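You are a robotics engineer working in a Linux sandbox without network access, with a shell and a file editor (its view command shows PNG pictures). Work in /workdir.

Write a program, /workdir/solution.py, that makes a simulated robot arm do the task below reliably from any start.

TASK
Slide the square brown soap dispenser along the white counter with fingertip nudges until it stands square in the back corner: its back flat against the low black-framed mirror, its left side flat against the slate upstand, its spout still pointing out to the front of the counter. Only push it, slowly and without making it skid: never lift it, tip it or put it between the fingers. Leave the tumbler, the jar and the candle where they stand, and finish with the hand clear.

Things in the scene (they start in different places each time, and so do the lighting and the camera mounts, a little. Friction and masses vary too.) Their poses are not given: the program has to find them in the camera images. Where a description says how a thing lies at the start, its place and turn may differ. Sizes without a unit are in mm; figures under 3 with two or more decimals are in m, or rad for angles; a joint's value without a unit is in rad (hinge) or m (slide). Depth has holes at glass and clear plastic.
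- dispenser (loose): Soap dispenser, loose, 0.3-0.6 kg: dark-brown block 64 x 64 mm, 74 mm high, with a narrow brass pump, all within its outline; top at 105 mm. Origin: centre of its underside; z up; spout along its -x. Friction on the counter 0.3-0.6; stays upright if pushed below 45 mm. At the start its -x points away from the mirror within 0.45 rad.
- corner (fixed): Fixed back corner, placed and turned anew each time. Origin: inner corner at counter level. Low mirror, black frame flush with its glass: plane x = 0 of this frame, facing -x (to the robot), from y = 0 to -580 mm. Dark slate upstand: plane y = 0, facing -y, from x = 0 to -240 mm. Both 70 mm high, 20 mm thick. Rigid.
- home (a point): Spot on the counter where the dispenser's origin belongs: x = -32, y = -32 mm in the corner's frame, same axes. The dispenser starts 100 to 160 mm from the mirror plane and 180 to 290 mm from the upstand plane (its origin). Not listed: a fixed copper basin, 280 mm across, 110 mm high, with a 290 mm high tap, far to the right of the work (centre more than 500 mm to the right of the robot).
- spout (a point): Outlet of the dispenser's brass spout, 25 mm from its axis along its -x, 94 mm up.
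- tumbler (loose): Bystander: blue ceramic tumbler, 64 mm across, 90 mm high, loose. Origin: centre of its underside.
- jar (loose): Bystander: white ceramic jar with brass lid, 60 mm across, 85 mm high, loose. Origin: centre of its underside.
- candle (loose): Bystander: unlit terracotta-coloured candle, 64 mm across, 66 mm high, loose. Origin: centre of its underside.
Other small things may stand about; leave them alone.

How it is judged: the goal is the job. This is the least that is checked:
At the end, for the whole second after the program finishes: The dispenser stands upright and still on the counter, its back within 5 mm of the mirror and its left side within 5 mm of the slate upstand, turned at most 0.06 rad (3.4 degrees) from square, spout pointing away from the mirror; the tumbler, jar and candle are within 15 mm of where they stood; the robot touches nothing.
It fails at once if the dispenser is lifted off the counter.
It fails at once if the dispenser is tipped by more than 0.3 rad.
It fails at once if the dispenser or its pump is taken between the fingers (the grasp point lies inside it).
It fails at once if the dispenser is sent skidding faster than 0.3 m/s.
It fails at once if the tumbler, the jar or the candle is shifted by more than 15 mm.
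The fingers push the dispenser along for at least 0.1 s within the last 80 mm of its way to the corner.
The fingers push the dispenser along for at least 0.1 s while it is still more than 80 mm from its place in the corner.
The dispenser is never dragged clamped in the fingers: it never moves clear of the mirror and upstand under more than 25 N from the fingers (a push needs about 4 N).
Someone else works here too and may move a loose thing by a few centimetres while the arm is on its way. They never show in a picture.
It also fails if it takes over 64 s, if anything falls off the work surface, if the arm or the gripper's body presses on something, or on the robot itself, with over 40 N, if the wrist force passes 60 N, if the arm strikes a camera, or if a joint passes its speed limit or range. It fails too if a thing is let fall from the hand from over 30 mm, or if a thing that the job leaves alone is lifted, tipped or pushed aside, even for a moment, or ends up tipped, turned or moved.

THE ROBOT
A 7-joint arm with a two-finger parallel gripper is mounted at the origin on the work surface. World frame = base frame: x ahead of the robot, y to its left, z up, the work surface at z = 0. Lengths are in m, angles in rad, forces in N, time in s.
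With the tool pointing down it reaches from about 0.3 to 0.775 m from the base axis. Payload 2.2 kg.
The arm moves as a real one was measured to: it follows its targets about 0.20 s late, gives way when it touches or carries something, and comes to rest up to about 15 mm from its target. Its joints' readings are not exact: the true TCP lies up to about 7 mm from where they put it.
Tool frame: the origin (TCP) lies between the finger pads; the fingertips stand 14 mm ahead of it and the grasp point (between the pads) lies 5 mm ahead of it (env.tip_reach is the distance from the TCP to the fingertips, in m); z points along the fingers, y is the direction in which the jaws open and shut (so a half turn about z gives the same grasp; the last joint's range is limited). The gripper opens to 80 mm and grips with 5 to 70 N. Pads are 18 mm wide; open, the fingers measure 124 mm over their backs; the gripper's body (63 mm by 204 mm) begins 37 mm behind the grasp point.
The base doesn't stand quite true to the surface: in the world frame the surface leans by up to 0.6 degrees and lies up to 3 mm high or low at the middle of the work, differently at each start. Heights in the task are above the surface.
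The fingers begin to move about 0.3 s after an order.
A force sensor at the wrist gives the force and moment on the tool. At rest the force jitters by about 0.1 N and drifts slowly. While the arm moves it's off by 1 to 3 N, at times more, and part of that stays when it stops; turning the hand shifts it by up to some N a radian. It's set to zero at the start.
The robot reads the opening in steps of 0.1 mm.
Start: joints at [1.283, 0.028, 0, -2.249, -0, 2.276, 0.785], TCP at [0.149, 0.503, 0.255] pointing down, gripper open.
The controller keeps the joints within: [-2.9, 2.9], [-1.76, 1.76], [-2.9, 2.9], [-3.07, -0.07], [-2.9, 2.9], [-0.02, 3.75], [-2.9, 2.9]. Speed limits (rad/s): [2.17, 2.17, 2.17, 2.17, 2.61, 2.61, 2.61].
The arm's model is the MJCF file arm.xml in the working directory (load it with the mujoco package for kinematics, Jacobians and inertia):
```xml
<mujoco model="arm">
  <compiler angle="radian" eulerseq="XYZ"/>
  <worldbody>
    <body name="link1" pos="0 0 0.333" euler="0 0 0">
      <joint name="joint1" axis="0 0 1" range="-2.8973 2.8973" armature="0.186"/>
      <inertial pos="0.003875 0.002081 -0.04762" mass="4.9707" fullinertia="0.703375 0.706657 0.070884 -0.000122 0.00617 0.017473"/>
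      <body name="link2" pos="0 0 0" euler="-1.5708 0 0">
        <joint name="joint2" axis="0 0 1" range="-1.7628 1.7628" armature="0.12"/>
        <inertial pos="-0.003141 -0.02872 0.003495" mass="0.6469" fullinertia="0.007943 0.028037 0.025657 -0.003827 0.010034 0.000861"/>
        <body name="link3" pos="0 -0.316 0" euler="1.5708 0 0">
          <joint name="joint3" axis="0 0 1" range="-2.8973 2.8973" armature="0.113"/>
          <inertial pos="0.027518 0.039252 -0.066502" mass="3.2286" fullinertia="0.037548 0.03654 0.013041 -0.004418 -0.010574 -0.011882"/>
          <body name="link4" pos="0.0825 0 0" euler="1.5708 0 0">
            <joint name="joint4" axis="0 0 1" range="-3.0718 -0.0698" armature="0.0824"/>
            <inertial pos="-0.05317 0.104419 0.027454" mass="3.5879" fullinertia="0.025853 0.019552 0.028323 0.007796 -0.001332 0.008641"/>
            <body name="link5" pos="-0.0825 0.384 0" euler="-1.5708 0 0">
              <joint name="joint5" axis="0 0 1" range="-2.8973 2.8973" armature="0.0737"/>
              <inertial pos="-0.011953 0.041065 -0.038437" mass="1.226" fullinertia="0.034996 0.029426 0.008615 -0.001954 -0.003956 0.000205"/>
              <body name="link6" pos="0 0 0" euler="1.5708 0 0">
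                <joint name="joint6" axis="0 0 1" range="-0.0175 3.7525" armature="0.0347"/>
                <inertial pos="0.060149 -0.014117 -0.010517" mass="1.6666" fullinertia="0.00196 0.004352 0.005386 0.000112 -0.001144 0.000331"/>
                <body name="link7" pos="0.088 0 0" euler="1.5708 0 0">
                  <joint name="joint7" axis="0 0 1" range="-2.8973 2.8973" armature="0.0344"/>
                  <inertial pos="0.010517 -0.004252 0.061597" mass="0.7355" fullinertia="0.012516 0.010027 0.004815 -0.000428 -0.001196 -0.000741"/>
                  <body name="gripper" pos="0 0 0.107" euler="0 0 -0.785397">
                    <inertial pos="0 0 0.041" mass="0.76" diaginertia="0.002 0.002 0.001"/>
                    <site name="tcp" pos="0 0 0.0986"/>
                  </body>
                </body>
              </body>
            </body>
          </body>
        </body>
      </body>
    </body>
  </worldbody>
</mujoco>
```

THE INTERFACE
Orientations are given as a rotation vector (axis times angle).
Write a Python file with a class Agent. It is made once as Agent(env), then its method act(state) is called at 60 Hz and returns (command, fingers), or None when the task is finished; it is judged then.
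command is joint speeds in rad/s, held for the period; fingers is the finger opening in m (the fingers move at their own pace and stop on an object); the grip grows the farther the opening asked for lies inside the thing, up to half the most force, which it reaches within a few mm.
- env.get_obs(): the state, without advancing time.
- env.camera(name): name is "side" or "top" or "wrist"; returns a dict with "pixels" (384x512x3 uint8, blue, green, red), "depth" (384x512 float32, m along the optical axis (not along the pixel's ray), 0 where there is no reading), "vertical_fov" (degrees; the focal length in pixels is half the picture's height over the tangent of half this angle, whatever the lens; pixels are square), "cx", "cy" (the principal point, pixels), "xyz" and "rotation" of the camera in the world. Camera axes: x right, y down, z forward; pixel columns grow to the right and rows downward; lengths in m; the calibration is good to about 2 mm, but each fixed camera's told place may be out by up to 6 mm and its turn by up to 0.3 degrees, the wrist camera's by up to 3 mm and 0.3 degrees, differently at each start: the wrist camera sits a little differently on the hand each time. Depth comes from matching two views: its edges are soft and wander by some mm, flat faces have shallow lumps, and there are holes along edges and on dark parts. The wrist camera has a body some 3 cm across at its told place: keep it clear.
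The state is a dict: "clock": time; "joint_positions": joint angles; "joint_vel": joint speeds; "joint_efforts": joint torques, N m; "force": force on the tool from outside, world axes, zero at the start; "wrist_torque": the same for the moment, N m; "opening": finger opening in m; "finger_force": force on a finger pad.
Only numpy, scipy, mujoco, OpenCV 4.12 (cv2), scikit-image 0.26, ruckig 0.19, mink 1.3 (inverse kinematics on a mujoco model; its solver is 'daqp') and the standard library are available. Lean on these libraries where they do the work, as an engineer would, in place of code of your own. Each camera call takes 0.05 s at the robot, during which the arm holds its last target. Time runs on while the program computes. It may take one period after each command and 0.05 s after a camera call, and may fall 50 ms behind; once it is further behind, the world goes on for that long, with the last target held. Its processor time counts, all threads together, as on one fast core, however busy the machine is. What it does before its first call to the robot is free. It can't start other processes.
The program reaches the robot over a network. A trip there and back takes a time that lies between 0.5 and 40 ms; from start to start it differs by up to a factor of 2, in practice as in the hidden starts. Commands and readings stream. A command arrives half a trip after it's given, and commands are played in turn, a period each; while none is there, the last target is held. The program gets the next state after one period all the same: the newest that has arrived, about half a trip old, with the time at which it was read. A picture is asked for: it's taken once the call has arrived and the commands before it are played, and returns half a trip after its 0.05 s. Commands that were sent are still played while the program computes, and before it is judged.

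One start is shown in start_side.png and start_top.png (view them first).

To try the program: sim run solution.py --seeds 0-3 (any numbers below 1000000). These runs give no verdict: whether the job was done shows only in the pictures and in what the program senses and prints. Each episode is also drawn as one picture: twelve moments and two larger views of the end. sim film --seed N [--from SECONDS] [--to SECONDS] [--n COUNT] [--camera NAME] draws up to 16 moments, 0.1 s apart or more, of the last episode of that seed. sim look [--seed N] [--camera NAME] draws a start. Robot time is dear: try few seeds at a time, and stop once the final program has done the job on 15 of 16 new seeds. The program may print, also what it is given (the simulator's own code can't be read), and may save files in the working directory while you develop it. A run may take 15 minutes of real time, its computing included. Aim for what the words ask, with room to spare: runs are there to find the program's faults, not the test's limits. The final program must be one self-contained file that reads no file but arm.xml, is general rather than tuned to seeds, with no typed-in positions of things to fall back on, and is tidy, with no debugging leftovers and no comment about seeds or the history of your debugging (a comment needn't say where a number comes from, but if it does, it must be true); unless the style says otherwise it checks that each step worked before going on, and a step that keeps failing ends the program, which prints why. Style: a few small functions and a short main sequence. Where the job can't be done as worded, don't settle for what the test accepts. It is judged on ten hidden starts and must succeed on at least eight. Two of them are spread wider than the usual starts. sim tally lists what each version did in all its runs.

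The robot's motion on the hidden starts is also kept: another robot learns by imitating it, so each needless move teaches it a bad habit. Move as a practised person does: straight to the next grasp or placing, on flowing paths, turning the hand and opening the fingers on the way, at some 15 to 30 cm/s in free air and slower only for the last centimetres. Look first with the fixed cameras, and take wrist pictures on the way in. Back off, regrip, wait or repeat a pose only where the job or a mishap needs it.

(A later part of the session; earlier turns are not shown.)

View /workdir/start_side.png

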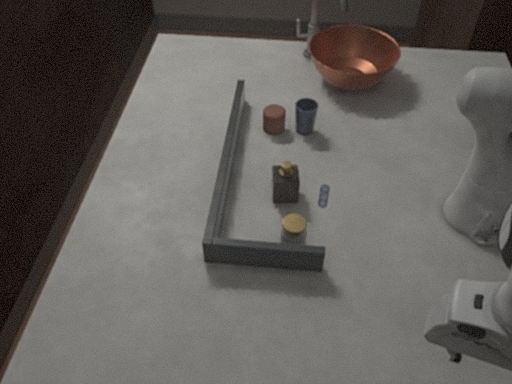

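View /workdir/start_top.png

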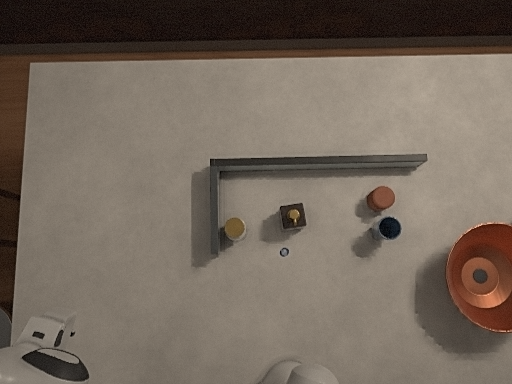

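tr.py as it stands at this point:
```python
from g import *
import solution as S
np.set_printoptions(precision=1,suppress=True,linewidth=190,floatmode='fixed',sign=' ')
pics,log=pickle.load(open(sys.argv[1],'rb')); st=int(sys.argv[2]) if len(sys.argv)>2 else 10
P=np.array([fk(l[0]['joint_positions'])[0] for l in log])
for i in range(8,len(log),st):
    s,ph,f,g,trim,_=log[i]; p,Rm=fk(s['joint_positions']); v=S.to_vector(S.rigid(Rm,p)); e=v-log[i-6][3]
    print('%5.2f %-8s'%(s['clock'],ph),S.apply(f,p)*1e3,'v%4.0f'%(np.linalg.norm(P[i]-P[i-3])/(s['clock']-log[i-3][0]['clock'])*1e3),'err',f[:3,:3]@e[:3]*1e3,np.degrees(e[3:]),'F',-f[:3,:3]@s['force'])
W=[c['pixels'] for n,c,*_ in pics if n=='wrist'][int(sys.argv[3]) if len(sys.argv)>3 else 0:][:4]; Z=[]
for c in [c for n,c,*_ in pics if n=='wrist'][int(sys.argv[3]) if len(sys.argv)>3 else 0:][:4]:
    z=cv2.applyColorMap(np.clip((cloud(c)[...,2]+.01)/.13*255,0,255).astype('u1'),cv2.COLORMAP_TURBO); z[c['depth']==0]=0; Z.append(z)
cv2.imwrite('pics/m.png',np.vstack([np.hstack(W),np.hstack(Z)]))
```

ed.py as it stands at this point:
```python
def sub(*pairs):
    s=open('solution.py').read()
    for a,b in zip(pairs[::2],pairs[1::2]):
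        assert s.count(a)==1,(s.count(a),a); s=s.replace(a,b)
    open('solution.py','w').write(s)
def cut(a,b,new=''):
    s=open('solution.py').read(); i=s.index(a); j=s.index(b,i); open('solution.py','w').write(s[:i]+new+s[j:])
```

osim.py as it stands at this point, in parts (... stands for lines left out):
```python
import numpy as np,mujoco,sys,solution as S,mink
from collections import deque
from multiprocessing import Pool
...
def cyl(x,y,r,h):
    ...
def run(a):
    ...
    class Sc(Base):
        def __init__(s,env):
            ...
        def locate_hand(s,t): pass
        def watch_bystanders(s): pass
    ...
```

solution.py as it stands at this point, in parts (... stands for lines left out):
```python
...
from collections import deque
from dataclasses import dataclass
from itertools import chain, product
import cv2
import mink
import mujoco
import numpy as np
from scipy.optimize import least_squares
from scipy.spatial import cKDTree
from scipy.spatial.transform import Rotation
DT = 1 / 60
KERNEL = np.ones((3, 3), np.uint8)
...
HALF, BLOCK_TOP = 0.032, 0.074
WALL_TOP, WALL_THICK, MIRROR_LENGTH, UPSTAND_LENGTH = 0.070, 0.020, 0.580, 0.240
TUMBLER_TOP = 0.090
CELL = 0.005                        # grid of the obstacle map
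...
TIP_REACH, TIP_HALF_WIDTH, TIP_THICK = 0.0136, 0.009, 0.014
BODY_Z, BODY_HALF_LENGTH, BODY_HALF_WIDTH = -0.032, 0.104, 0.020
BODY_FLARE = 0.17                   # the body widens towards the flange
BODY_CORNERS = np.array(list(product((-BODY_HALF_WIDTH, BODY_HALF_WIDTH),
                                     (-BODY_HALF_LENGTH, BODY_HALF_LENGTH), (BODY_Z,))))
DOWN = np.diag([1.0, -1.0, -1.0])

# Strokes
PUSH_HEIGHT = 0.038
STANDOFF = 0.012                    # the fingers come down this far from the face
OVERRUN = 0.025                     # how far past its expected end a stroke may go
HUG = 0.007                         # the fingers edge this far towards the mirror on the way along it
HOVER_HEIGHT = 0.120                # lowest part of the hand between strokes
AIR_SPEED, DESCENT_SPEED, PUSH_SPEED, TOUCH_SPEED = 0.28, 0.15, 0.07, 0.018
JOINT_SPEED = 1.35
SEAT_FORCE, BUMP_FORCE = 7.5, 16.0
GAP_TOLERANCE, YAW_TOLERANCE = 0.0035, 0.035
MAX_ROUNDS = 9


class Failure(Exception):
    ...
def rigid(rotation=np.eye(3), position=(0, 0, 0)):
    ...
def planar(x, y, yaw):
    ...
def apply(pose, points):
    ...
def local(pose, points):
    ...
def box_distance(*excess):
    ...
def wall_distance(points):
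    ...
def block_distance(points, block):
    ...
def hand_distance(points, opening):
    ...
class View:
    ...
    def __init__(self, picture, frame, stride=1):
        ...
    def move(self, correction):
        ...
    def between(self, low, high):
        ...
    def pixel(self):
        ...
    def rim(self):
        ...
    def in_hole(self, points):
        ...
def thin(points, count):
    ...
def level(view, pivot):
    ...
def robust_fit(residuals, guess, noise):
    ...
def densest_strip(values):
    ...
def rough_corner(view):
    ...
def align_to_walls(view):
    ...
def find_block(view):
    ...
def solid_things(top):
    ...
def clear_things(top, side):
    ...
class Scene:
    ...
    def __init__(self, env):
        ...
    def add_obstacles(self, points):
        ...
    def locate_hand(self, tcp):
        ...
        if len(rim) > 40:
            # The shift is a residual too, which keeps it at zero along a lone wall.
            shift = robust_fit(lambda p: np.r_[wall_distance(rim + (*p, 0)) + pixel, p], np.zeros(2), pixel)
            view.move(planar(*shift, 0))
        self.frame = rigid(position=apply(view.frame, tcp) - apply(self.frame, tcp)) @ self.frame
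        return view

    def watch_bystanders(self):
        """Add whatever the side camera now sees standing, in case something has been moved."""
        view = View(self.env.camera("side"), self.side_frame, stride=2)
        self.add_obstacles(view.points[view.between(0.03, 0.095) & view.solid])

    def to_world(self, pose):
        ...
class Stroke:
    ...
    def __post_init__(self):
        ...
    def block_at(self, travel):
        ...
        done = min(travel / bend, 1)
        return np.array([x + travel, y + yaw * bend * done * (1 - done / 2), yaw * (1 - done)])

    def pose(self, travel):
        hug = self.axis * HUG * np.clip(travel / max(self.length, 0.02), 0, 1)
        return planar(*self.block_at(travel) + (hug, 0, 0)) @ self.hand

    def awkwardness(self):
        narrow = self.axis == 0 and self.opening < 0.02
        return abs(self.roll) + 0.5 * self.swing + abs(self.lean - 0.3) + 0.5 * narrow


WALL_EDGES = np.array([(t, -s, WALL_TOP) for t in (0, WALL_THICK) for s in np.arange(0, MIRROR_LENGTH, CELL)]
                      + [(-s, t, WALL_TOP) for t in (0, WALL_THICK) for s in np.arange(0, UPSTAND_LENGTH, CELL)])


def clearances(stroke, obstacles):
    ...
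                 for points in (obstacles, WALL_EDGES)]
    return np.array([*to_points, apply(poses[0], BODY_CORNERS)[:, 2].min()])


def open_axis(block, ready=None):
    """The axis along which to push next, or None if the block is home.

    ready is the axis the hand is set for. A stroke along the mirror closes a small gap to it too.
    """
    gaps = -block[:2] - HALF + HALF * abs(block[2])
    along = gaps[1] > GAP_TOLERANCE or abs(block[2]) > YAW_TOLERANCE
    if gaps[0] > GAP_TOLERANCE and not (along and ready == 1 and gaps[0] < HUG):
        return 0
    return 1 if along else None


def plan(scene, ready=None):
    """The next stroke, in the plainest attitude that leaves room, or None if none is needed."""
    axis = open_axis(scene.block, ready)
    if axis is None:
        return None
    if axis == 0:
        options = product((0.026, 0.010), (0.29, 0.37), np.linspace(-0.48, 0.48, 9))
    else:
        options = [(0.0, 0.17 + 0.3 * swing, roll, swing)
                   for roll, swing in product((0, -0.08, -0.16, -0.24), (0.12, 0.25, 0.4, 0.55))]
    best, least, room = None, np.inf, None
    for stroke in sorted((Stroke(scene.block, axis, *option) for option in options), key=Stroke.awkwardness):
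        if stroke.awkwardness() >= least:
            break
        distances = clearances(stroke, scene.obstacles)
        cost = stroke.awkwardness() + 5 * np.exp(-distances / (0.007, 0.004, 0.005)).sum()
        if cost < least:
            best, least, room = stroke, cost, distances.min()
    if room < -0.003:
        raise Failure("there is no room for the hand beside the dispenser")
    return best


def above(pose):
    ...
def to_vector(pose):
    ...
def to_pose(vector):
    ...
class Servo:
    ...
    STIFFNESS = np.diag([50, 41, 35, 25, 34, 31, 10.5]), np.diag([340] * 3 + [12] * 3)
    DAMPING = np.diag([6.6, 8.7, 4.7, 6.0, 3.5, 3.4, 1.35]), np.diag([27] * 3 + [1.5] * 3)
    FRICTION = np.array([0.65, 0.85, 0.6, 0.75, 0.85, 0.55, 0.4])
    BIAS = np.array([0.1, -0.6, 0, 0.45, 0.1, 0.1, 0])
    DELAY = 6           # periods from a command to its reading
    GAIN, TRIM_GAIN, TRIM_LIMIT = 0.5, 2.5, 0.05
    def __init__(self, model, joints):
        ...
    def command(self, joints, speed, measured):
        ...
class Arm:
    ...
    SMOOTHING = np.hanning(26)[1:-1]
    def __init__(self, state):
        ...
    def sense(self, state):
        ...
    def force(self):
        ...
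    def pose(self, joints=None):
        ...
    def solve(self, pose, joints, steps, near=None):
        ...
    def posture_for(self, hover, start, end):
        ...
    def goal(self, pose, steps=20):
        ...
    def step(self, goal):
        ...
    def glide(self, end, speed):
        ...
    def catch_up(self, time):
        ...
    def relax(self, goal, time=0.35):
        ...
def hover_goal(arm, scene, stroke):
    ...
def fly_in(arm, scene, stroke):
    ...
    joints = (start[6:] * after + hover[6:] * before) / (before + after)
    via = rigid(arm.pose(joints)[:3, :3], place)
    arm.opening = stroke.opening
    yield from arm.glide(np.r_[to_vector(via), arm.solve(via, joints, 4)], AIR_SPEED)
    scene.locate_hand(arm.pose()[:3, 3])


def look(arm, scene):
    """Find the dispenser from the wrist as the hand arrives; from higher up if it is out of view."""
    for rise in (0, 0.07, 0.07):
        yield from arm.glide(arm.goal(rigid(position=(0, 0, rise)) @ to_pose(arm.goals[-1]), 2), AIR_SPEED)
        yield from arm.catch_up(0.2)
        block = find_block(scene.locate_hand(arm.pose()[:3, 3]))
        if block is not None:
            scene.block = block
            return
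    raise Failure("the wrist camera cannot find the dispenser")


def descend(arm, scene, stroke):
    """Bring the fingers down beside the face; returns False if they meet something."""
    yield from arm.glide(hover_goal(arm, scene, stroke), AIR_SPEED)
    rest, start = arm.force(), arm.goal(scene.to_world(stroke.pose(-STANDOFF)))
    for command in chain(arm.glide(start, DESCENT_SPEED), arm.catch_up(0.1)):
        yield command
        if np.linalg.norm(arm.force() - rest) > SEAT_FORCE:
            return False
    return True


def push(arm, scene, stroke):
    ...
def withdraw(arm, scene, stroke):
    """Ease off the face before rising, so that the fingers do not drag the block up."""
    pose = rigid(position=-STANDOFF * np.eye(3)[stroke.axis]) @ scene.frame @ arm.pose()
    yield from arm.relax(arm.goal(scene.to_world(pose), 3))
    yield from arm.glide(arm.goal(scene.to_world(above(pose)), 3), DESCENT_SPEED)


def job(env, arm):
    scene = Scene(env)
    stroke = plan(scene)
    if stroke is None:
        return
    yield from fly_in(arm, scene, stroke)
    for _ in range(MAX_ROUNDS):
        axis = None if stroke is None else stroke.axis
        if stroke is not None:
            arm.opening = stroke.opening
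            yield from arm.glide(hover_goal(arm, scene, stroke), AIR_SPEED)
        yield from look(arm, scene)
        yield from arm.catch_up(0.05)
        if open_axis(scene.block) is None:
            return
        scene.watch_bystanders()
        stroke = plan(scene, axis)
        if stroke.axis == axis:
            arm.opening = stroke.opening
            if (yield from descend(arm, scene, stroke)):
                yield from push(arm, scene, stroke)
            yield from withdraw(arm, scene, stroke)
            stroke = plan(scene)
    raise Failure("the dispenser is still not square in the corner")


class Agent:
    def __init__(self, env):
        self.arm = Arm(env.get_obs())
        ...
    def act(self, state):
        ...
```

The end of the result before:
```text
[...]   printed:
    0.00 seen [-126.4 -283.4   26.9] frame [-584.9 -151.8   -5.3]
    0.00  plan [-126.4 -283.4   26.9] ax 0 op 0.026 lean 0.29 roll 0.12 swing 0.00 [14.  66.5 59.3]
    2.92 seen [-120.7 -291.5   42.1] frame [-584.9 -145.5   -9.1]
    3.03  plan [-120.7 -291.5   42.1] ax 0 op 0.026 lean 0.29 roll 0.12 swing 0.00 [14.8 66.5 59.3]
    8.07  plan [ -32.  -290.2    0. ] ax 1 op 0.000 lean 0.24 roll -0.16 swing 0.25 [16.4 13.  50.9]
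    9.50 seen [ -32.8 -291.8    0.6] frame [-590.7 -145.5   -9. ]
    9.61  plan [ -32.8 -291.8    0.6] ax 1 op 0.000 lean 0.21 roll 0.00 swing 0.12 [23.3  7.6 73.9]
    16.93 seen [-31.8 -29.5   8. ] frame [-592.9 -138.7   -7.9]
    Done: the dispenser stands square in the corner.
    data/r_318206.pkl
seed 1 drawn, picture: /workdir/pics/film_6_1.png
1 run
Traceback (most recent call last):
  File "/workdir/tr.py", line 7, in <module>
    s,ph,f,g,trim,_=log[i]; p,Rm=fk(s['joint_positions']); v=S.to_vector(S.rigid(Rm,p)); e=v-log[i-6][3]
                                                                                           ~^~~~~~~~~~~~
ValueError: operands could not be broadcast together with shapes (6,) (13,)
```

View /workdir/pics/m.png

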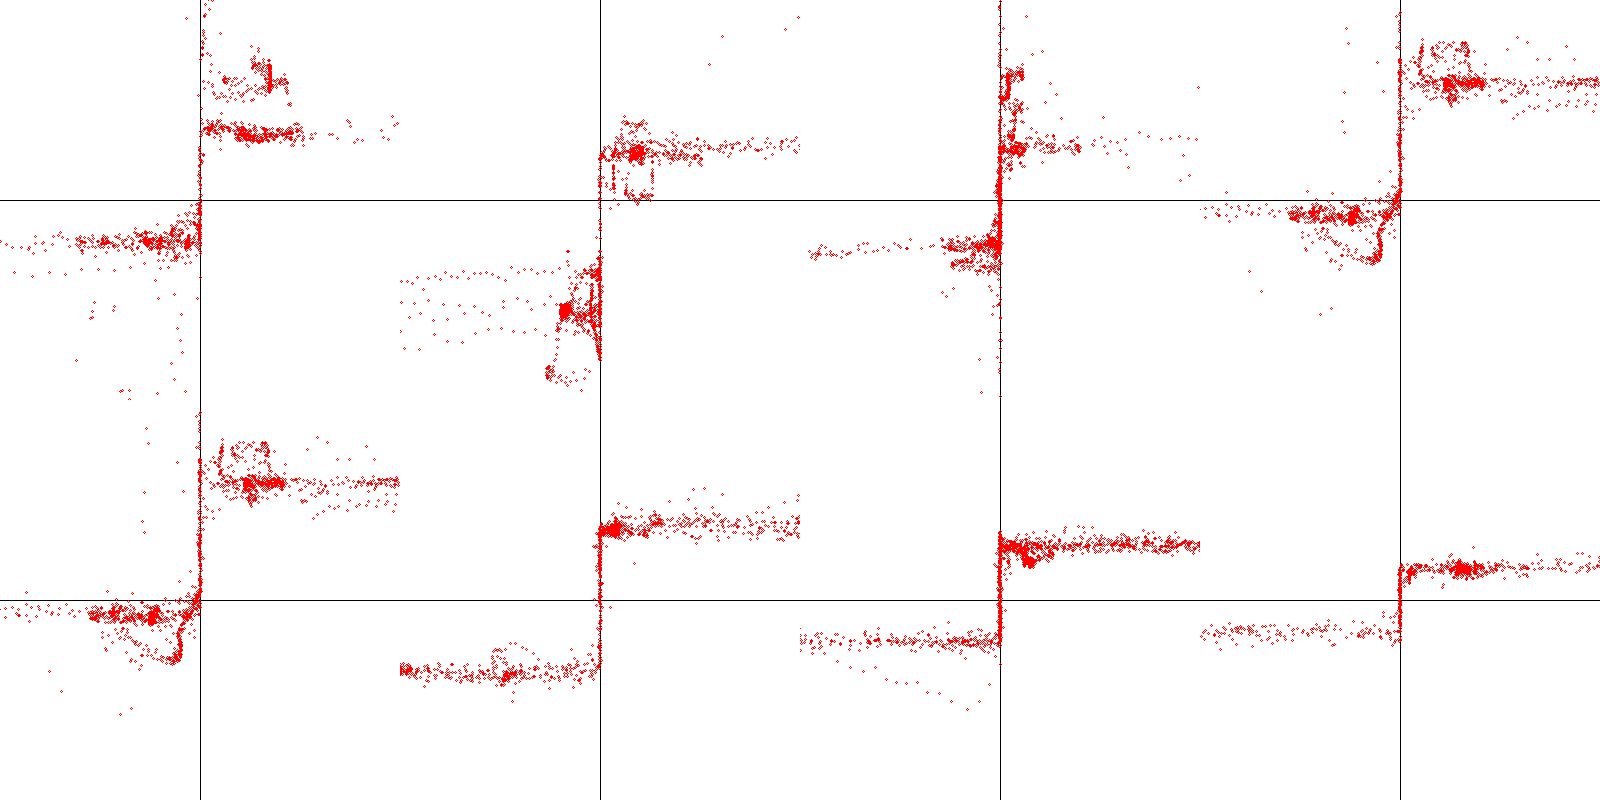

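```bash
cd /workdir; sed -i 's/log\[i-6\]\[3\]/log[i-6][3][:6]/' tr.py; python tr.py data/r_318206.pkl 9 | head -150
```

View /workdir/pics/m.png

```text
 0.33 fly_in   [-371.3  327.6  248.6] v   1 err [-0.0  0.1  0.0] [ 0.0  0.0 -0.0] F [ 0.1 -0.2 -0.0]
 0.47 fly_in   [-367.1  320.1  247.2] v 111 err [ 0.2  1.3 -0.2] [-0.1  0.0  0.1] F [ 0.7 -3.2 -0.8]
 0.62 fly_in   [-350.4  287.2  243.1] v 300 err [ 2.9 -0.7 -0.2] [-0.3 -0.1  0.4] F [ 0.3 -1.7  0.6]
 0.78 fly_in   [-332.9  247.3  239.1] v 274 err [ 3.3 -3.1  0.7] [-0.1  0.0  0.3] F [-0.5 -0.4  1.9]
 0.93 fly_in   [-319.0  212.0  234.4] v 254 err [ 0.1 -0.7  1.0] [ 0.1  0.1  0.4] F [ 1.2 -0.4  1.1]
 1.07 fly_in   [-302.6  175.5  228.7] v 279 err [-0.7  0.3  0.3] [ 0.2  0.2  0.4] F [ 1.3 -1.0 -0.5]
 1.23 fly_in   [-284.4  137.1  223.2] v 285 err [ 0.5 -0.5 -0.2] [ 0.2  0.2  0.5] F [ 0.9 -0.2  0.0]
 1.38 fly_in   [-267.0   99.2  218.3] v 279 err [ 0.7 -0.7 -0.2] [ 0.1  0.2  0.5] F [-0.9 -0.9 -0.7]
 1.52 fly_in   [-250.1   61.8  213.4] v 274 err [ 0.5 -0.6 -0.1] [ 0.1  0.2  0.5] F [-0.0  0.1 -0.4]
 1.74 move     [-226.4   14.6  204.1] v 271 err [  7.1 -16.4  -1.7] [-1.6 -0.4  0.9] F [ 1.3 -0.5  1.1]
 1.89 move     [-215.1  -13.7  199.0] v 155 err [ 1.4 -7.2 -1.9] [-0.3  0.2  0.4] F [ 0.5  0.6 -0.7]
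 2.04 move     [-206.1  -36.4  194.7] v 204 err [-1.8  8.8  0.4] [ 0.6  0.2  0.1] F [ 0.4 -2.1 -0.6]
 2.19 move     [-199.7  -79.8  186.1] v 329 err [-0.0  5.8  0.9] [ 0.3 -0.1  0.2] F [-1.6 -1.9  1.0]
 2.34 move     [-196.2 -126.2  175.7] v 301 err [-0.0 -0.1 -0.1] [ 0.1 -0.1  0.3] F [-0.1 -0.5 -0.6]
 2.49 move     [-193.5 -165.5  165.7] v 260 err [-0.6  1.2 -0.7] [ 0.2 -0.1  0.4] F [-0.1 -0.7  0.3]
 2.64 move     [-188.5 -203.9  157.0] v 270 err [ 0.9  3.4  0.1] [ 0.2 -0.3  0.4] F [-0.5 -0.5 -0.7]
 2.79 look     [-184.4 -245.0  147.8] v 286 err [ 1.7  2.8  0.3] [ 0.2 -0.4  0.4] F [ 0.8  0.1 -1.7]
 3.00 move     [-182.2 -284.4  136.9] v 137 err [ 1.2 -5.5 -2.3] [-0.4 -0.2 -0.1] F [ 1.2  1.7  0.7]
 3.22 descend  [-181.6 -284.5  136.6] v  11 err [ 1.2  1.7 -0.9] [ 0.3 -0.1 -0.1] F [ 0.1 -0.7  0.2]
 3.37 descend  [-180.8 -288.1  136.5] v  47 err [ 0.1  1.2  0.1] [-0.0 -0.1 -0.1] F [ 1.3 -0.5 -0.2]
 3.52 descend  [-177.5 -294.4  126.2] v 113 err [-0.0  0.2  1.8] [-0.0 -0.4  0.3] F [ 2.0  0.6 -0.9]
 3.67 descend  [-176.7 -293.5  103.3] v 162 err [ 0.4  1.6  0.7] [ 0.1 -0.4  0.2] F [ 1.1 -0.6  1.0]
 3.82 descend  [-176.6 -293.1   80.3] v 149 err [ 0.6  2.0 -0.1] [ 0.2 -0.2  0.0] F [-0.3 -0.1  0.6]
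 3.97 push     [-176.4 -294.4   59.3] v 133 err [ 0.7  0.7  0.2] [ 0.1 -0.1 -0.0] F [ 0.8 -0.4  2.4]
 4.12 push     [-176.6 -295.8   47.4] v  44 err [-0.2 -0.6 -0.5] [ 0.1  0.0 -0.1] F [ 0.5  0.1  0.8]
 4.27 push     [-173.3 -295.8   47.7] v  36 err [-0.6 -0.8  0.8] [ 0.0 -0.1 -0.1] F [ 0.4  0.1  0.0]
 4.42 push     [-167.3 -296.1   48.5] v  39 err [ 0.2 -1.3  1.6] [-0.1 -0.1 -0.2] F [ 0.3  0.2 -0.3]
 4.57 push     [-162.5 -295.4   47.5] v  30 err [-0.6 -0.9  0.5] [-0.1  0.1 -0.2] F [ 1.7  0.1 -1.4]
 4.72 push     [-156.4 -294.7   47.2] v  50 err [-1.7 -0.8  0.3] [-0.1  0.1 -0.1] F [ 1.8  0.3 -0.9]
 4.87 push     [-146.8 -294.2   47.3] v  70 err [-1.3 -0.8  0.4] [-0.1  0.1 -0.2] F [ 1.5 -0.2 -0.9]
 5.02 push     [-135.7 -293.5   47.4] v  74 err [-0.6 -0.7  0.4] [-0.1  0.0 -0.1] F [ 2.1  0.5 -1.8]
 5.17 push     [-125.0 -292.9   47.4] v  69 err [-0.4 -0.6  0.4] [-0.1 -0.0  0.0] F [ 2.0  0.1 -1.4]
 5.32 push     [-114.7 -292.5   47.3] v  70 err [-0.5 -0.6  0.4] [-0.1 -0.0  0.1] F [ 2.3  0.1 -1.6]
 5.47 push     [-104.2 -291.9   47.2] v  70 err [-0.5 -0.3  0.3] [-0.0  0.0  0.1] F [ 2.0 -0.1 -1.3]
 5.62 push     [ -94.6 -291.6   47.1] v  59 err [-0.2 -0.1  0.2] [-0.0  0.0  0.0] F [ 1.7 -0.6 -0.9]
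 5.77 push     [ -87.9 -291.5   47.0] v  38 err [-0.1 -0.0  0.1] [-0.0 -0.0  0.0] F [ 1.7 -0.3 -1.0]
 5.92 push     [ -83.8 -291.5   47.0] v  23 err [-0.3 -0.0  0.1] [ 0.0 -0.0  0.0] F [ 2.0 -0.2 -0.8]
 6.07 push     [ -81.0 -291.5   47.1] v  18 err [-0.3 -0.0  0.1] [ 0.0 -0.0 -0.0] F [ 1.7  0.2 -1.5]
 6.22 push     [ -78.1 -291.4   47.1] v  19 err [-0.2  0.0  0.1] [ 0.0 -0.0 -0.0] F [ 2.0 -0.5 -1.5]
 6.37 push     [ -75.3 -291.4   47.1] v  19 err [-0.1  0.1  0.1] [ 0.0 -0.0 -0.0] F [ 2.2 -0.2 -0.8]
 6.52 push     [ -72.6 -291.4   47.1] v  18 err [-0.1  0.1  0.1] [ 0.0 -0.0 -0.0] F [ 2.0  0.1 -1.2]
 6.67 push     [ -69.9 -291.4   47.0] v  18 err [-0.1  0.1  0.0] [ 0.0 -0.0  0.0] F [ 2.0  0.1 -1.6]
 6.82 push     [ -68.1 -291.7   46.9] v   5 err [-0.9 -0.2 -0.1] [ 0.0  0.1 -0.0] F [ 4.4 -0.5 -3.1]
 6.97 push     [ -67.8 -291.6   46.9] v   2 err [-3.4 -0.2 -0.0] [ 0.0  0.2  0.0] F [ 6.4 -0.5 -4.3]
 7.12 withdraw [ -67.6 -291.7   47.0] v   1 err [-5.9 -0.2  0.1] [ 0.0  0.4  0.1] F [ 9.2 -0.6 -4.7]
 7.27 withdraw [ -67.6 -291.7   47.0] v   2 err [-7.1 -0.2  0.0] [ 0.0  0.5  0.1] F [ 7.6 -0.7 -5.2]
 7.42 withdraw [ -71.8 -291.2   47.7] v  48 err [ 0.4  0.4  0.7] [-0.1 -0.0  0.0] F [ 0.3  0.1  0.1]
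 7.57 withdraw [ -78.0 -290.3   46.4] v  24 err [ 1.7  1.3 -0.6] [ 0.0 -0.1  0.0] F [ 1.2  0.2  0.8]
 7.72 withdraw [ -78.6 -292.3   49.0] v  50 err [ 1.1 -0.7 -2.0] [-0.0 -0.1 -0.2] F [ 0.2 -0.1  0.9]
 7.87 withdraw [ -79.2 -295.3   66.5] v 151 err [ 0.4 -3.7 -1.6] [-0.1 -0.0 -0.3] F [ 1.3 -0.1  0.9]
 8.02 withdraw [ -78.8 -293.8   91.4] v 163 err [ 0.9 -2.1  1.1] [-0.2 -0.2 -0.0] F [ 0.8 -1.1 -1.0]
 8.17 move     [ -79.1 -291.9  113.7] v 143 err [ 0.6 -0.2  1.1] [-0.1 -0.3  0.0] F [ 0.2  0.2  0.3]
 8.32 move     [ -79.5 -292.1  132.2] v 106 err [-0.3  0.5  0.3] [-0.1 -0.2  0.1] F [ 1.3  0.0 -0.9]
 8.47 move     [ -78.1 -295.7  138.4] v  42 err [-1.2  1.9 -0.0] [ 0.2 -0.2  0.2] F [ 0.2 -0.4  0.6]
 8.62 move     [ -74.3 -303.8  138.6] v  63 err [-0.7  0.9  0.0] [ 0.5 -0.5  0.1] F [-0.2 -0.9  1.2]
 8.77 move     [ -70.8 -311.4  138.5] v  52 err [-0.5  0.4 -0.1] [ 0.5 -0.5 -0.0] F [-0.4  0.3  0.1]
 8.92 move     [ -67.4 -317.9  138.4] v  48 err [-0.4  1.0 -0.2] [ 0.5 -0.5 -0.1] F [ 1.4 -0.8  0.7]
 9.07 move     [ -64.2 -324.9  138.5] v  54 err [-0.5  1.1 -0.1] [ 0.5 -0.4 -0.1] F [-0.1 -0.2  0.3]
 9.22 move     [ -61.0 -332.5  138.6] v  55 err [-0.7  0.7  0.0] [ 0.4 -0.3 -0.1] F [-0.5 -0.2 -0.8]
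 9.37 look     [ -57.8 -339.7  138.5] v  52 err [-0.8  0.5 -0.1] [ 0.4 -0.2 -0.1] F [ 0.2  0.6 -0.1]
 9.57 move     [ -59.6 -348.3  138.6] v  41 err [ 0.2 -1.6 -0.1] [ 3.2  0.1 -0.5] F [-0.6 -0.6 -0.8]
 9.79 descend  [ -58.2 -347.9  138.9] v  14 err [ 0.5  1.3  0.2] [ 0.7  0.1 -0.1] F [-0.2 -0.3 -0.6]
 9.94 descend  [ -58.6 -348.2  138.7] v  14 err [-0.5  1.1 -0.0] [-0.2 -0.1 -0.0] F [ 0.6 -0.1  0.6]
10.09 descend  [ -57.1 -349.4  139.0] v  24 err [-1.5 -0.3  1.0] [-0.8  0.0  0.5] F [-1.0 -0.1 -0.5]
10.24 descend  [ -53.0 -348.0  130.3] v 104 err [ 0.8  1.0  1.8] [-0.7 -0.0  0.2] F [-1.9  0.2 -2.5]
10.39 descend  [ -54.3 -348.4  106.8] v 167 err [-0.7  0.5 -0.7] [-0.7 -0.2  0.4] F [-0.5  0.1  0.1]
10.54 descend  [ -54.7 -349.3   83.5] v 149 err [-1.1 -0.3 -1.7] [-0.2 -0.1  0.1] F [ 0.2  0.5  1.1]
10.69 push     [ -54.7 -348.8   63.1] v 129 err [-1.1  0.2 -0.3] [-0.1 -0.1  0.0] F [ 0.2  0.7  0.4]
10.84 push     [ -53.8 -348.0   51.2] v  47 err [-0.2  0.5  0.6] [-0.0  0.0 -0.0] F [-0.1 -0.4  0.6]
10.99 push     [ -52.6 -345.5   50.4] v  23 err [ 1.0 -0.4  1.2] [-0.0  0.1 -0.1] F [-0.6  0.4 -0.4]
11.14 push     [ -53.1 -340.6   48.4] v  40 err [ 0.4 -0.7 -0.8] [-0.2  0.1  0.0] F [-0.4 -0.2  0.4]
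11.29 push     [ -53.7 -334.9   47.0] v  40 err [-0.2 -0.6 -2.1] [-0.2  0.0  0.1] F [-0.2 -0.0  0.1]
11.44 push     [ -53.9 -329.5   47.5] v  41 err [-0.5 -2.1 -1.7] [-0.2  0.1  0.1] F [ 0.2  1.8  1.2]
11.59 push     [ -53.7 -320.5   48.0] v  70 err [-0.6 -2.1 -1.2] [-0.1  0.1  0.1] F [ 0.8  0.8  1.0]
11.74 push     [ -53.1 -308.7   48.4] v  80 err [-0.3 -0.7 -0.7] [-0.1  0.0  0.0] F [-0.1  1.4  0.5]
11.89 push     [ -52.9 -297.6   48.7] v  71 err [-0.3 -0.0 -0.5] [-0.1  0.0  0.1] F [ 0.2  0.1  0.1]
12.04 push     [ -52.7 -287.5   48.7] v  66 err [-0.5 -0.5 -0.4] [-0.1  0.0  0.1] F [-0.5  0.9  0.9]
12.19 push     [ -52.6 -277.3   48.7] v  69 err [-0.7 -0.8 -0.4] [-0.1  0.0  0.1] F [ 0.8  0.4  0.3]
12.34 push     [ -52.5 -266.7   48.7] v  71 err [-0.8 -0.6 -0.4] [-0.0  0.0  0.1] F [ 0.0  1.6  1.0]
12.49 push     [ -52.0 -255.8   49.0] v  72 err [-0.6 -0.3 -0.2] [-0.0  0.0  0.1] F [ 1.1  0.8  0.0]
12.64 push     [ -51.6 -245.2   49.2] v  70 err [-0.5 -0.2  0.0] [ 0.0  0.0  0.1] F [ 0.5  0.9  0.3]
12.79 push     [ -51.5 -234.8   49.1] v  68 err [-0.6 -0.3  0.0] [ 0.0  0.0  0.1] F [ 1.3  1.3  0.1]
12.94 push     [ -51.3 -224.6   49.1] v  69 err [-0.8 -0.5 -0.0] [ 0.0  0.0  0.1] F [ 0.2  0.8 -0.0]
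13.09 push     [ -50.9 -214.0   49.1] v  71 err [-0.7 -0.5  0.0] [ 0.0  0.0  0.1] F [ 0.8  0.0  0.5]
13.24 push     [ -50.5 -203.3   49.2] v  72 err [-0.5 -0.2  0.0] [ 0.0  0.0  0.1] F [ 0.3  0.9  0.1]
13.39 push     [ -50.1 -192.7   49.2] v  70 err [-0.4 -0.1  0.0] [ 0.1  0.1  0.1] F [ 1.2  0.6  0.6]
13.54 push     [ -49.7 -182.4   49.1] v  69 err [-0.3 -0.3 -0.0] [ 0.1  0.1  0.1] F [ 1.4  1.2 -0.2]
13.69 push     [ -49.3 -171.9   49.0] v  70 err [-0.2 -0.4 -0.1] [ 0.1  0.1  0.1] F [ 0.8  1.7  0.3]
13.84 push     [ -48.8 -161.3   48.9] v  71 err [ 0.0 -0.3 -0.2] [ 0.1  0.1  0.1] F [ 0.8  1.4  0.6]
13.99 push     [ -48.5 -150.7   48.8] v  71 err [ 0.1 -0.1 -0.3] [ 0.1  0.1  0.1] F [ 0.6  1.3 -0.3]
14.14 push     [ -48.2 -140.1   48.8] v  71 err [ 0.0 -0.0 -0.3] [ 0.1  0.1  0.1] F [ 1.1  1.1 -0.2]
14.29 push     [ -48.0 -129.5   49.0] v  71 err [ 0.0  0.0 -0.2] [ 0.1  0.1  0.1] F [ 0.8  0.6  0.2]
14.44 push     [ -47.3 -118.8   49.5] v  72 err [ 0.4  0.3  0.3] [ 0.1  0.1  0.0] F [ 0.6  0.4  1.5]
14.59 push     [ -47.0 -108.3   49.9] v  69 err [ 0.5  0.3  0.8] [ 0.1  0.1  0.0] F [ 0.1  0.5  1.3]
14.74 push     [-46.8 -98.4  50.3] v  63 err [ 0.3  0.2  1.1] [ 0.1  0.1 -0.0] F [-0.0  0.9  0.4]
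14.89 push     [-46.9 -90.8  50.5] v  43 err [ 0.0 -0.1  1.4] [ 0.0  0.1 -0.0] F [-0.5  0.8  0.8]
15.04 push     [-47.2 -86.3  50.5] v  25 err [-0.4 -0.6  1.4] [ 0.0  0.1  0.0] F [-0.3  0.8  0.7]
15.19 push     [-47.4 -83.4  50.5] v  18 err [-0.7 -1.0  1.4] [ 0.0  0.1  0.1] F [ 0.1  1.1  1.2]
15.34 push     [-47.6 -80.6  50.5] v  19 err [-0.9 -0.9  1.4] [-0.0  0.1  0.1] F [-0.6  2.0  1.6]
15.49 push     [-47.2 -80.1  50.4] v   1 err [-0.6 -3.1  1.2] [-0.1  0.1 -0.0] F [ 0.2  3.4 -0.5]
15.64 push     [-47.2 -79.9  50.4] v   2 err [-0.6 -5.6  1.3] [-0.3  0.1  0.0] F [ 0.9  6.0 -0.7]
15.79 withdraw [-47.3 -79.6  50.4] v   2 err [-0.7 -8.0  1.2] [-0.4  0.1  0.1] F [ 1.4  9.0 -1.4]
15.94 withdraw [-47.2 -80.1  50.3] v   8 err [-0.6 -8.7  1.0] [-0.5  0.1  0.1] F [ 0.8  2.6 -1.4]
16.09 withdraw [-46.7 -84.6  50.3] v  45 err [ 0.4  0.7  0.3] [-0.1  0.1 -0.1] F [ 0.5  0.3  0.4]
16.24 withdraw [-46.3 -88.5  50.4] v   8 err [ 1.0  3.2 -0.1] [ 0.2  0.0 -0.2] F [-0.1 -0.2 -0.2]
16.39 withdraw [-45.7 -90.6  54.0] v  56 err [ 1.5  1.1 -1.6] [ 0.0  0.1 -0.2] F [-0.6 -0.6  1.3]
16.54 withdraw [-45.3 -93.8  72.6] v 155 err [ 1.9 -2.1 -1.0] [-0.3 -0.0 -0.1] F [ 0.5  0.4  0.8]
16.69 withdraw [-45.8 -93.6  96.9] v 157 err [ 1.4 -2.0  1.2] [-0.2 -0.1 -0.1] F [-1.1  0.4 -0.4]
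16.84 look     [-46.9 -91.7 118.6] v 141 err [ 0.4 -0.1  0.9] [-0.1 -0.0 -0.0] F [-0.9 -0.3  0.8]
```

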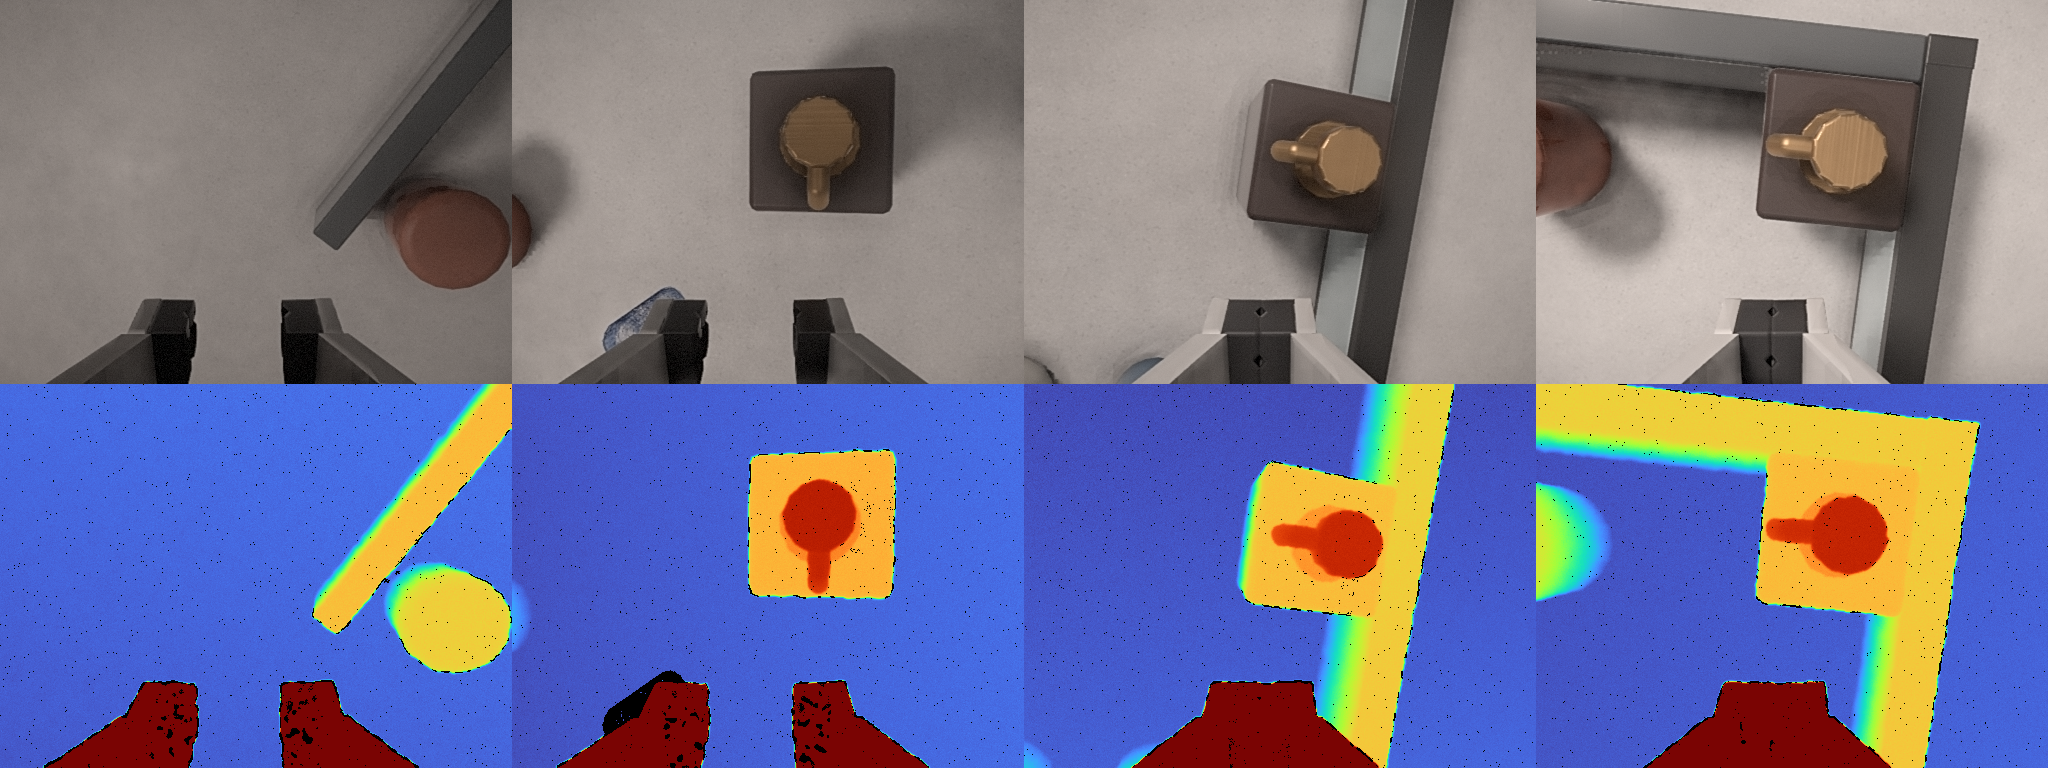

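```bash
cd /workdir; python - <<'E'
from ed import *
cut('def look(arm','def descend','''def look(arm, scene):
    """Update the scene as the hand arrives, rising for a wider view if the dispenser has gone."""
    side = scene.env.camera("side")
    for rise, wait in ((0, 0.1), (0.08, 0.25), (0.08, 0.25)):
        yield from arm.glide(arm.goal(rigid(position=(0, 0, rise)) @ to_pose(arm.goals[-1]), 2), AIR_SPEED)
        yield from arm.catch_up(wait)
        block = find_block(scene.locate_hand(arm.pose()[:3, 3]))
        if block is not None:
            scene.block = block
            scene.add_bystanders(side)
            return
    raise Failure("the wrist camera cannot find the dispenser")


''')
cut('def job(env','class Agent','''def job(env, arm):
    scene = Scene(env)
    stroke = plan(scene)
    if stroke is None:
        return
    yield from fly_in(arm, scene, stroke)
    for _ in range(MAX_ROUNDS):
        if stroke:
            arm.opening = stroke.opening
            yield from arm.glide(hover_goal(arm, scene, stroke), AIR_SPEED)
        yield from look(arm, scene)
        ready, stroke = stroke, plan(scene, stroke)
        if stroke is None:
            yield from arm.catch_up(0.3)
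            return
        if ready and ready.axis == stroke.axis:
            if (yield from descend(arm, scene, stroke)):
                yield from push(arm, scene, stroke)
            yield from withdraw(arm, scene, stroke)
            stroke = plan(scene)
    raise Failure("the dispenser is still not square in the corner")


''')
sub('def watch_bystanders(self):','def add_bystanders(self, side_picture):','View(self.env.camera("side"), self.side_frame','View(side_picture, self.side_frame',
'''meet something."""
''','''meet something."""
    arm.opening = stroke.opening
''','ready is the axis the hand','ready is the stroke the hand','along and ready == 1 and','along and ready and ready.axis == 1 and',
'''    def awkwardness(self):
        narrow = self.axis == 0 and self.opening < 0.02
        return abs(self.roll) + 0.5 * self.swing + abs(self.lean - 0.3) + 0.5 * narrow
''','''    def awkwardness(self, ready):
        """The cost of a crooked hand, of narrow fingers, and of changing from the stroke made ready."""
        narrow = self.axis == 0 and self.opening < 0.02
        changed = ready is not None and not np.array_equal(self.hand, ready.hand)
        return abs(self.roll) + abs(self.lean - 0.3) + 0.5 * (self.swing + narrow) + 0.3 * changed
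''',
'''    for stroke in sorted((Stroke(scene.block, axis, *option) for option in options), key=Stroke.awkwardness):
        if stroke.awkwardness() >= least:''','''    strokes = [Stroke(scene.block, axis, *option) for option in options]
    for stroke in sorted(strokes, key=lambda stroke: stroke.awkwardness(ready)):
        if stroke.awkwardness(ready) >= least:''','stroke.awkwardness() + 5 * np.exp(-distances / (0.007, 0.004, 0.005))','stroke.awkwardness(ready) + 5 * np.exp(-distances / (0.007, 0.005, 0.005))',
'0.28, 0.15, 0.07, 0.018','0.28, 0.17, 0.07, 0.02')
E
sed -i 's/def watch_bystanders(s): pass/def add_bystanders(s,p): pass\n        class env: camera=lambda n:None/' osim.py
cat solution.py tail.py > dev.py; sim run dev.py --seeds 27; sim run dev.py --seeds 33-34;  sim run dev.py --seeds 17
cat > rim.py <<'E'
import pickle,sys,numpy as np,cv2,solution as S
T=[]
for fn in sys.argv[1:]:
    pics,log=pickle.load(open(fn,'rb')); n,c,st,f=[p for p in pics if p[0]=='wrist'][-1]
    sc=S.Scene.__new__(S.Scene); sc.frame=f; sc.block=np.array([-.032,-.032,0]); sc.env=type('E',(),{'camera':lambda s,n:c})()
    v=sc.locate_hand(S.Arm(st).pose()[:3,3]); b=S.find_block(v); P=v.points[v.solid]
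    print(fn,None if b is None else (b*1e3).round(1),'walltop',np.median(P[S.wall_distance(P)<-.004,2]).round(4),'blocktop',np.median(P[abs(S.block_distance(P,sc.block)+.007)<.003,2]).round(4),v.pixel())
    im=np.full((512,512,3),255,'u1'); px=lambda x,y:(int(100-y*4000),int(100-x*4000))
    for a,e in(((.02,.02),(0,-.3)),((.02,.02),(-.3,0)),((0,0),(-.064,-.064))): cv2.rectangle(im,px(*a),px(*e),(150,150,150))
    for p in v.rim(): cv2.circle(im,px(*p[:2]),1,(0,0,255),-1)
    T.append(np.vstack([im,c['pixels']]))
cv2.imwrite('pics/m.png',np.hstack(T))
E
python rim.py $(ls -t data/r_* | head -5|tac)
```

View /workdir/pics/m.png

```text
seed 27: ran (17.07 s, 0.07 s of it while the program computed)
  peaks (forces smoothed over 0.04 s; joint_speed as a share of its limit): {'wrist_N': 11.42, 'joint_speed': 0.66}
  printed:
    0.00 seen [-142.5 -184.6 -224.3] frame [-669.5 -126.2   -2.6]
    0.00  plan [-142.5 -184.6 -224.3] ax 0 op 0.026 lean 0.29 roll 0.36 swing 0.00 [22.9 66.5 30.2]
    2.88 seen [-144.7 -184.9 -288.8] frame [-673.1 -120.5    1.1]
    2.88  plan [-144.7 -184.9 -288.8] ax 0 op 0.026 lean 0.29 roll 0.36 swing 0.00 [20.3 66.5 30.2]
    7.58  plan [ -32.  -196.2   -0. ] ax 1 op 0.000 lean 0.34 roll -0.24 swing 0.55 [38.6 16.3 31.9]
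    9.15 seen [ -33.3 -191.8   -0.1] frame [-672.6 -120.5   -0.2]
    9.15  plan [ -33.3 -191.8   -0.1] ax 1 op 0.000 lean 0.34 roll -0.24 swing 0.55 [38.  16.8 31.9]
    15.26 seen [-33.7 -31.   -0.9] frame [-674.4 -125.4   -1.2]
    Done: the dispenser stands square in the corner.
    data/r_311029.pkl
seed 27 drawn, picture: /workdir/pics/film_7_27.png
1 run
seed 33: ran (17.77 s, 0.06 s of it while the program computed)
  peaks (forces smoothed over 0.04 s; joint_speed as a share of its limit): {'wrist_N': 15.1, 'joint_speed': 0.56}
  printed:
    0.00 seen [-148.4 -232.3 -388.9] frame [-616.7 -208.3   -3.6]
    0.00  plan [-148.4 -232.3 -388.9] ax 0 op 0.026 lean 0.29 roll 0.12 swing 0.00 [17.8 66.5 59.3]
    2.66 seen [-139.4 -236.3 -394.6] frame [-616.7 -209.8   -7.3]
    2.66  plan [-139.4 -236.3 -394.6] ax 0 op 0.026 lean 0.29 roll 0.12 swing 0.00 [22.8 66.5 59.3]
    7.55  plan [ -32.  -251.2   -0. ] ax 1 op 0.000 lean 0.29 roll -0.24 swing 0.40 [35.  16.2 37.1]
    9.61 seen [ -33.3 -251.    -3.4] frame [-621.2 -209.8   -6.6]
    9.61  plan [ -33.3 -251.    -3.4] ax 1 op 0.000 lean 0.29 roll -0.24 swing 0.40 [34.2 16.7 37.1]
    15.99 seen [-33.3 -30.9  -2. ] frame [-621.7 -208.3   -7.2]
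    Done: the dispenser stands square in the corner.
    data/r_348072.pkl
seed 34: ran (16.32 s, 0.06 s of it while the program computed)
  peaks (forces smoothed over 0.04 s; joint_speed as a share of its limit): {'wrist_N': 13.61, 'joint_speed': 0.67}
  printed:
    0.00 seen [-129.  -182.6  152.5] frame [-637.5 -183.5    6.6]
    0.00  plan [-129.  -182.6  152.5] ax 0 op 0.026 lean 0.29 roll 0.36 swing 0.00 [18.9 66.5 30.2]
    2.56 seen [-130.7 -182.4  161.4] frame [-644.1 -182.1   -0.3]
    2.56  plan [-130.7 -182.4  161.4] ax 0 op 0.026 lean 0.29 roll 0.36 swing 0.00 [18.3 66.5 30.2]
    7.11  plan [ -32.  -176.8    0. ] ax 1 op 0.000 lean 0.34 roll -0.24 swing 0.55 [35.1 16.3 31.9]
    8.88 seen [ -33.  -176.9   -7.5] frame [-642.4 -182.1   -0.5]
    8.88  plan [ -33.  -176.9   -7.5] ax 1 op 0.000 lean 0.34 roll -0.24 swing 0.55 [34.6 16.7 31.9]
    14.53 seen [-33.3 -30.6   3.3] frame [-643.8 -181.    -0.7]
    Done: the dispenser stands square in the corner.
    data/r_321611.pkl
seed 33 drawn, picture: /workdir/pics/film_9_33.png
seed 34 drawn, picture: /workdir/pics/film_9_34.png
2 run
seed 17: ran (17.79 s, 0.05 s of it while the program computed)
  peaks (forces smoothed over 0.04 s; joint_speed as a share of its limit): {'wrist_N': 14.07, 'joint_speed': 0.59}
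  printed:
    0.00 seen [-115.6 -285.7   51.6] frame [-650.4 -272.5    5.3]
    0.00  plan [-115.6 -285.7   51.6] ax 0 op 0.026 lean 0.29 roll 0.00 swing 0.00 [25.8 68.1 73.4]
    2.80 seen [-104.  -292.2   95.7] frame [-650.4 -271.3   -6.5]
    2.80  plan [-104.  -292.2   95.7] ax 0 op 0.026 lean 0.29 roll 0.00 swing 0.00 [16.8 68.1 73.4]
    7.42  plan [ -32.  -289.8    0. ] ax 1 op 0.000 lean 0.24 roll -0.16 swing 0.25 [21.9 13.  50.9]
    9.17 seen [ -32.9 -289.6   -6.4] frame [-659.3 -271.3   -6.2]
    9.17  plan [ -32.9 -289.6   -6.4] ax 1 op 0.000 lean 0.24 roll -0.16 swing 0.25 [22.4 13.2 50.9]
    15.99 seen [-32.9 -30.4  -1.3] frame [-660.6 -266.    -6.2]
    Done: the dispenser stands square in the corner.
    data/r_343312.pkl
seed 17 drawn, picture: /workdir/pics/film_10_17.png
1 run
data/r_318206.pkl [-31.8 -29.5   8. ] walltop 0.0699 blocktop 0.0738 0.0008572550323550565
data/r_311029.pkl [-33.7 -31.   -0.9] walltop 0.07 blocktop 0.074 0.0008238089357953183
data/r_321611.pkl [-33.3 -30.6   3.3] walltop 0.0699 blocktop 0.0738 0.0008413221899306731
data/r_348072.pkl [-33.3 -30.8  -2. ] walltop 0.0701 blocktop 0.0741 0.0008192457686490473
data/r_343312.pkl [-32.9 -30.4  -1.3] walltop 0.0702 blocktop 0.0742 0.0008213558131478008
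```

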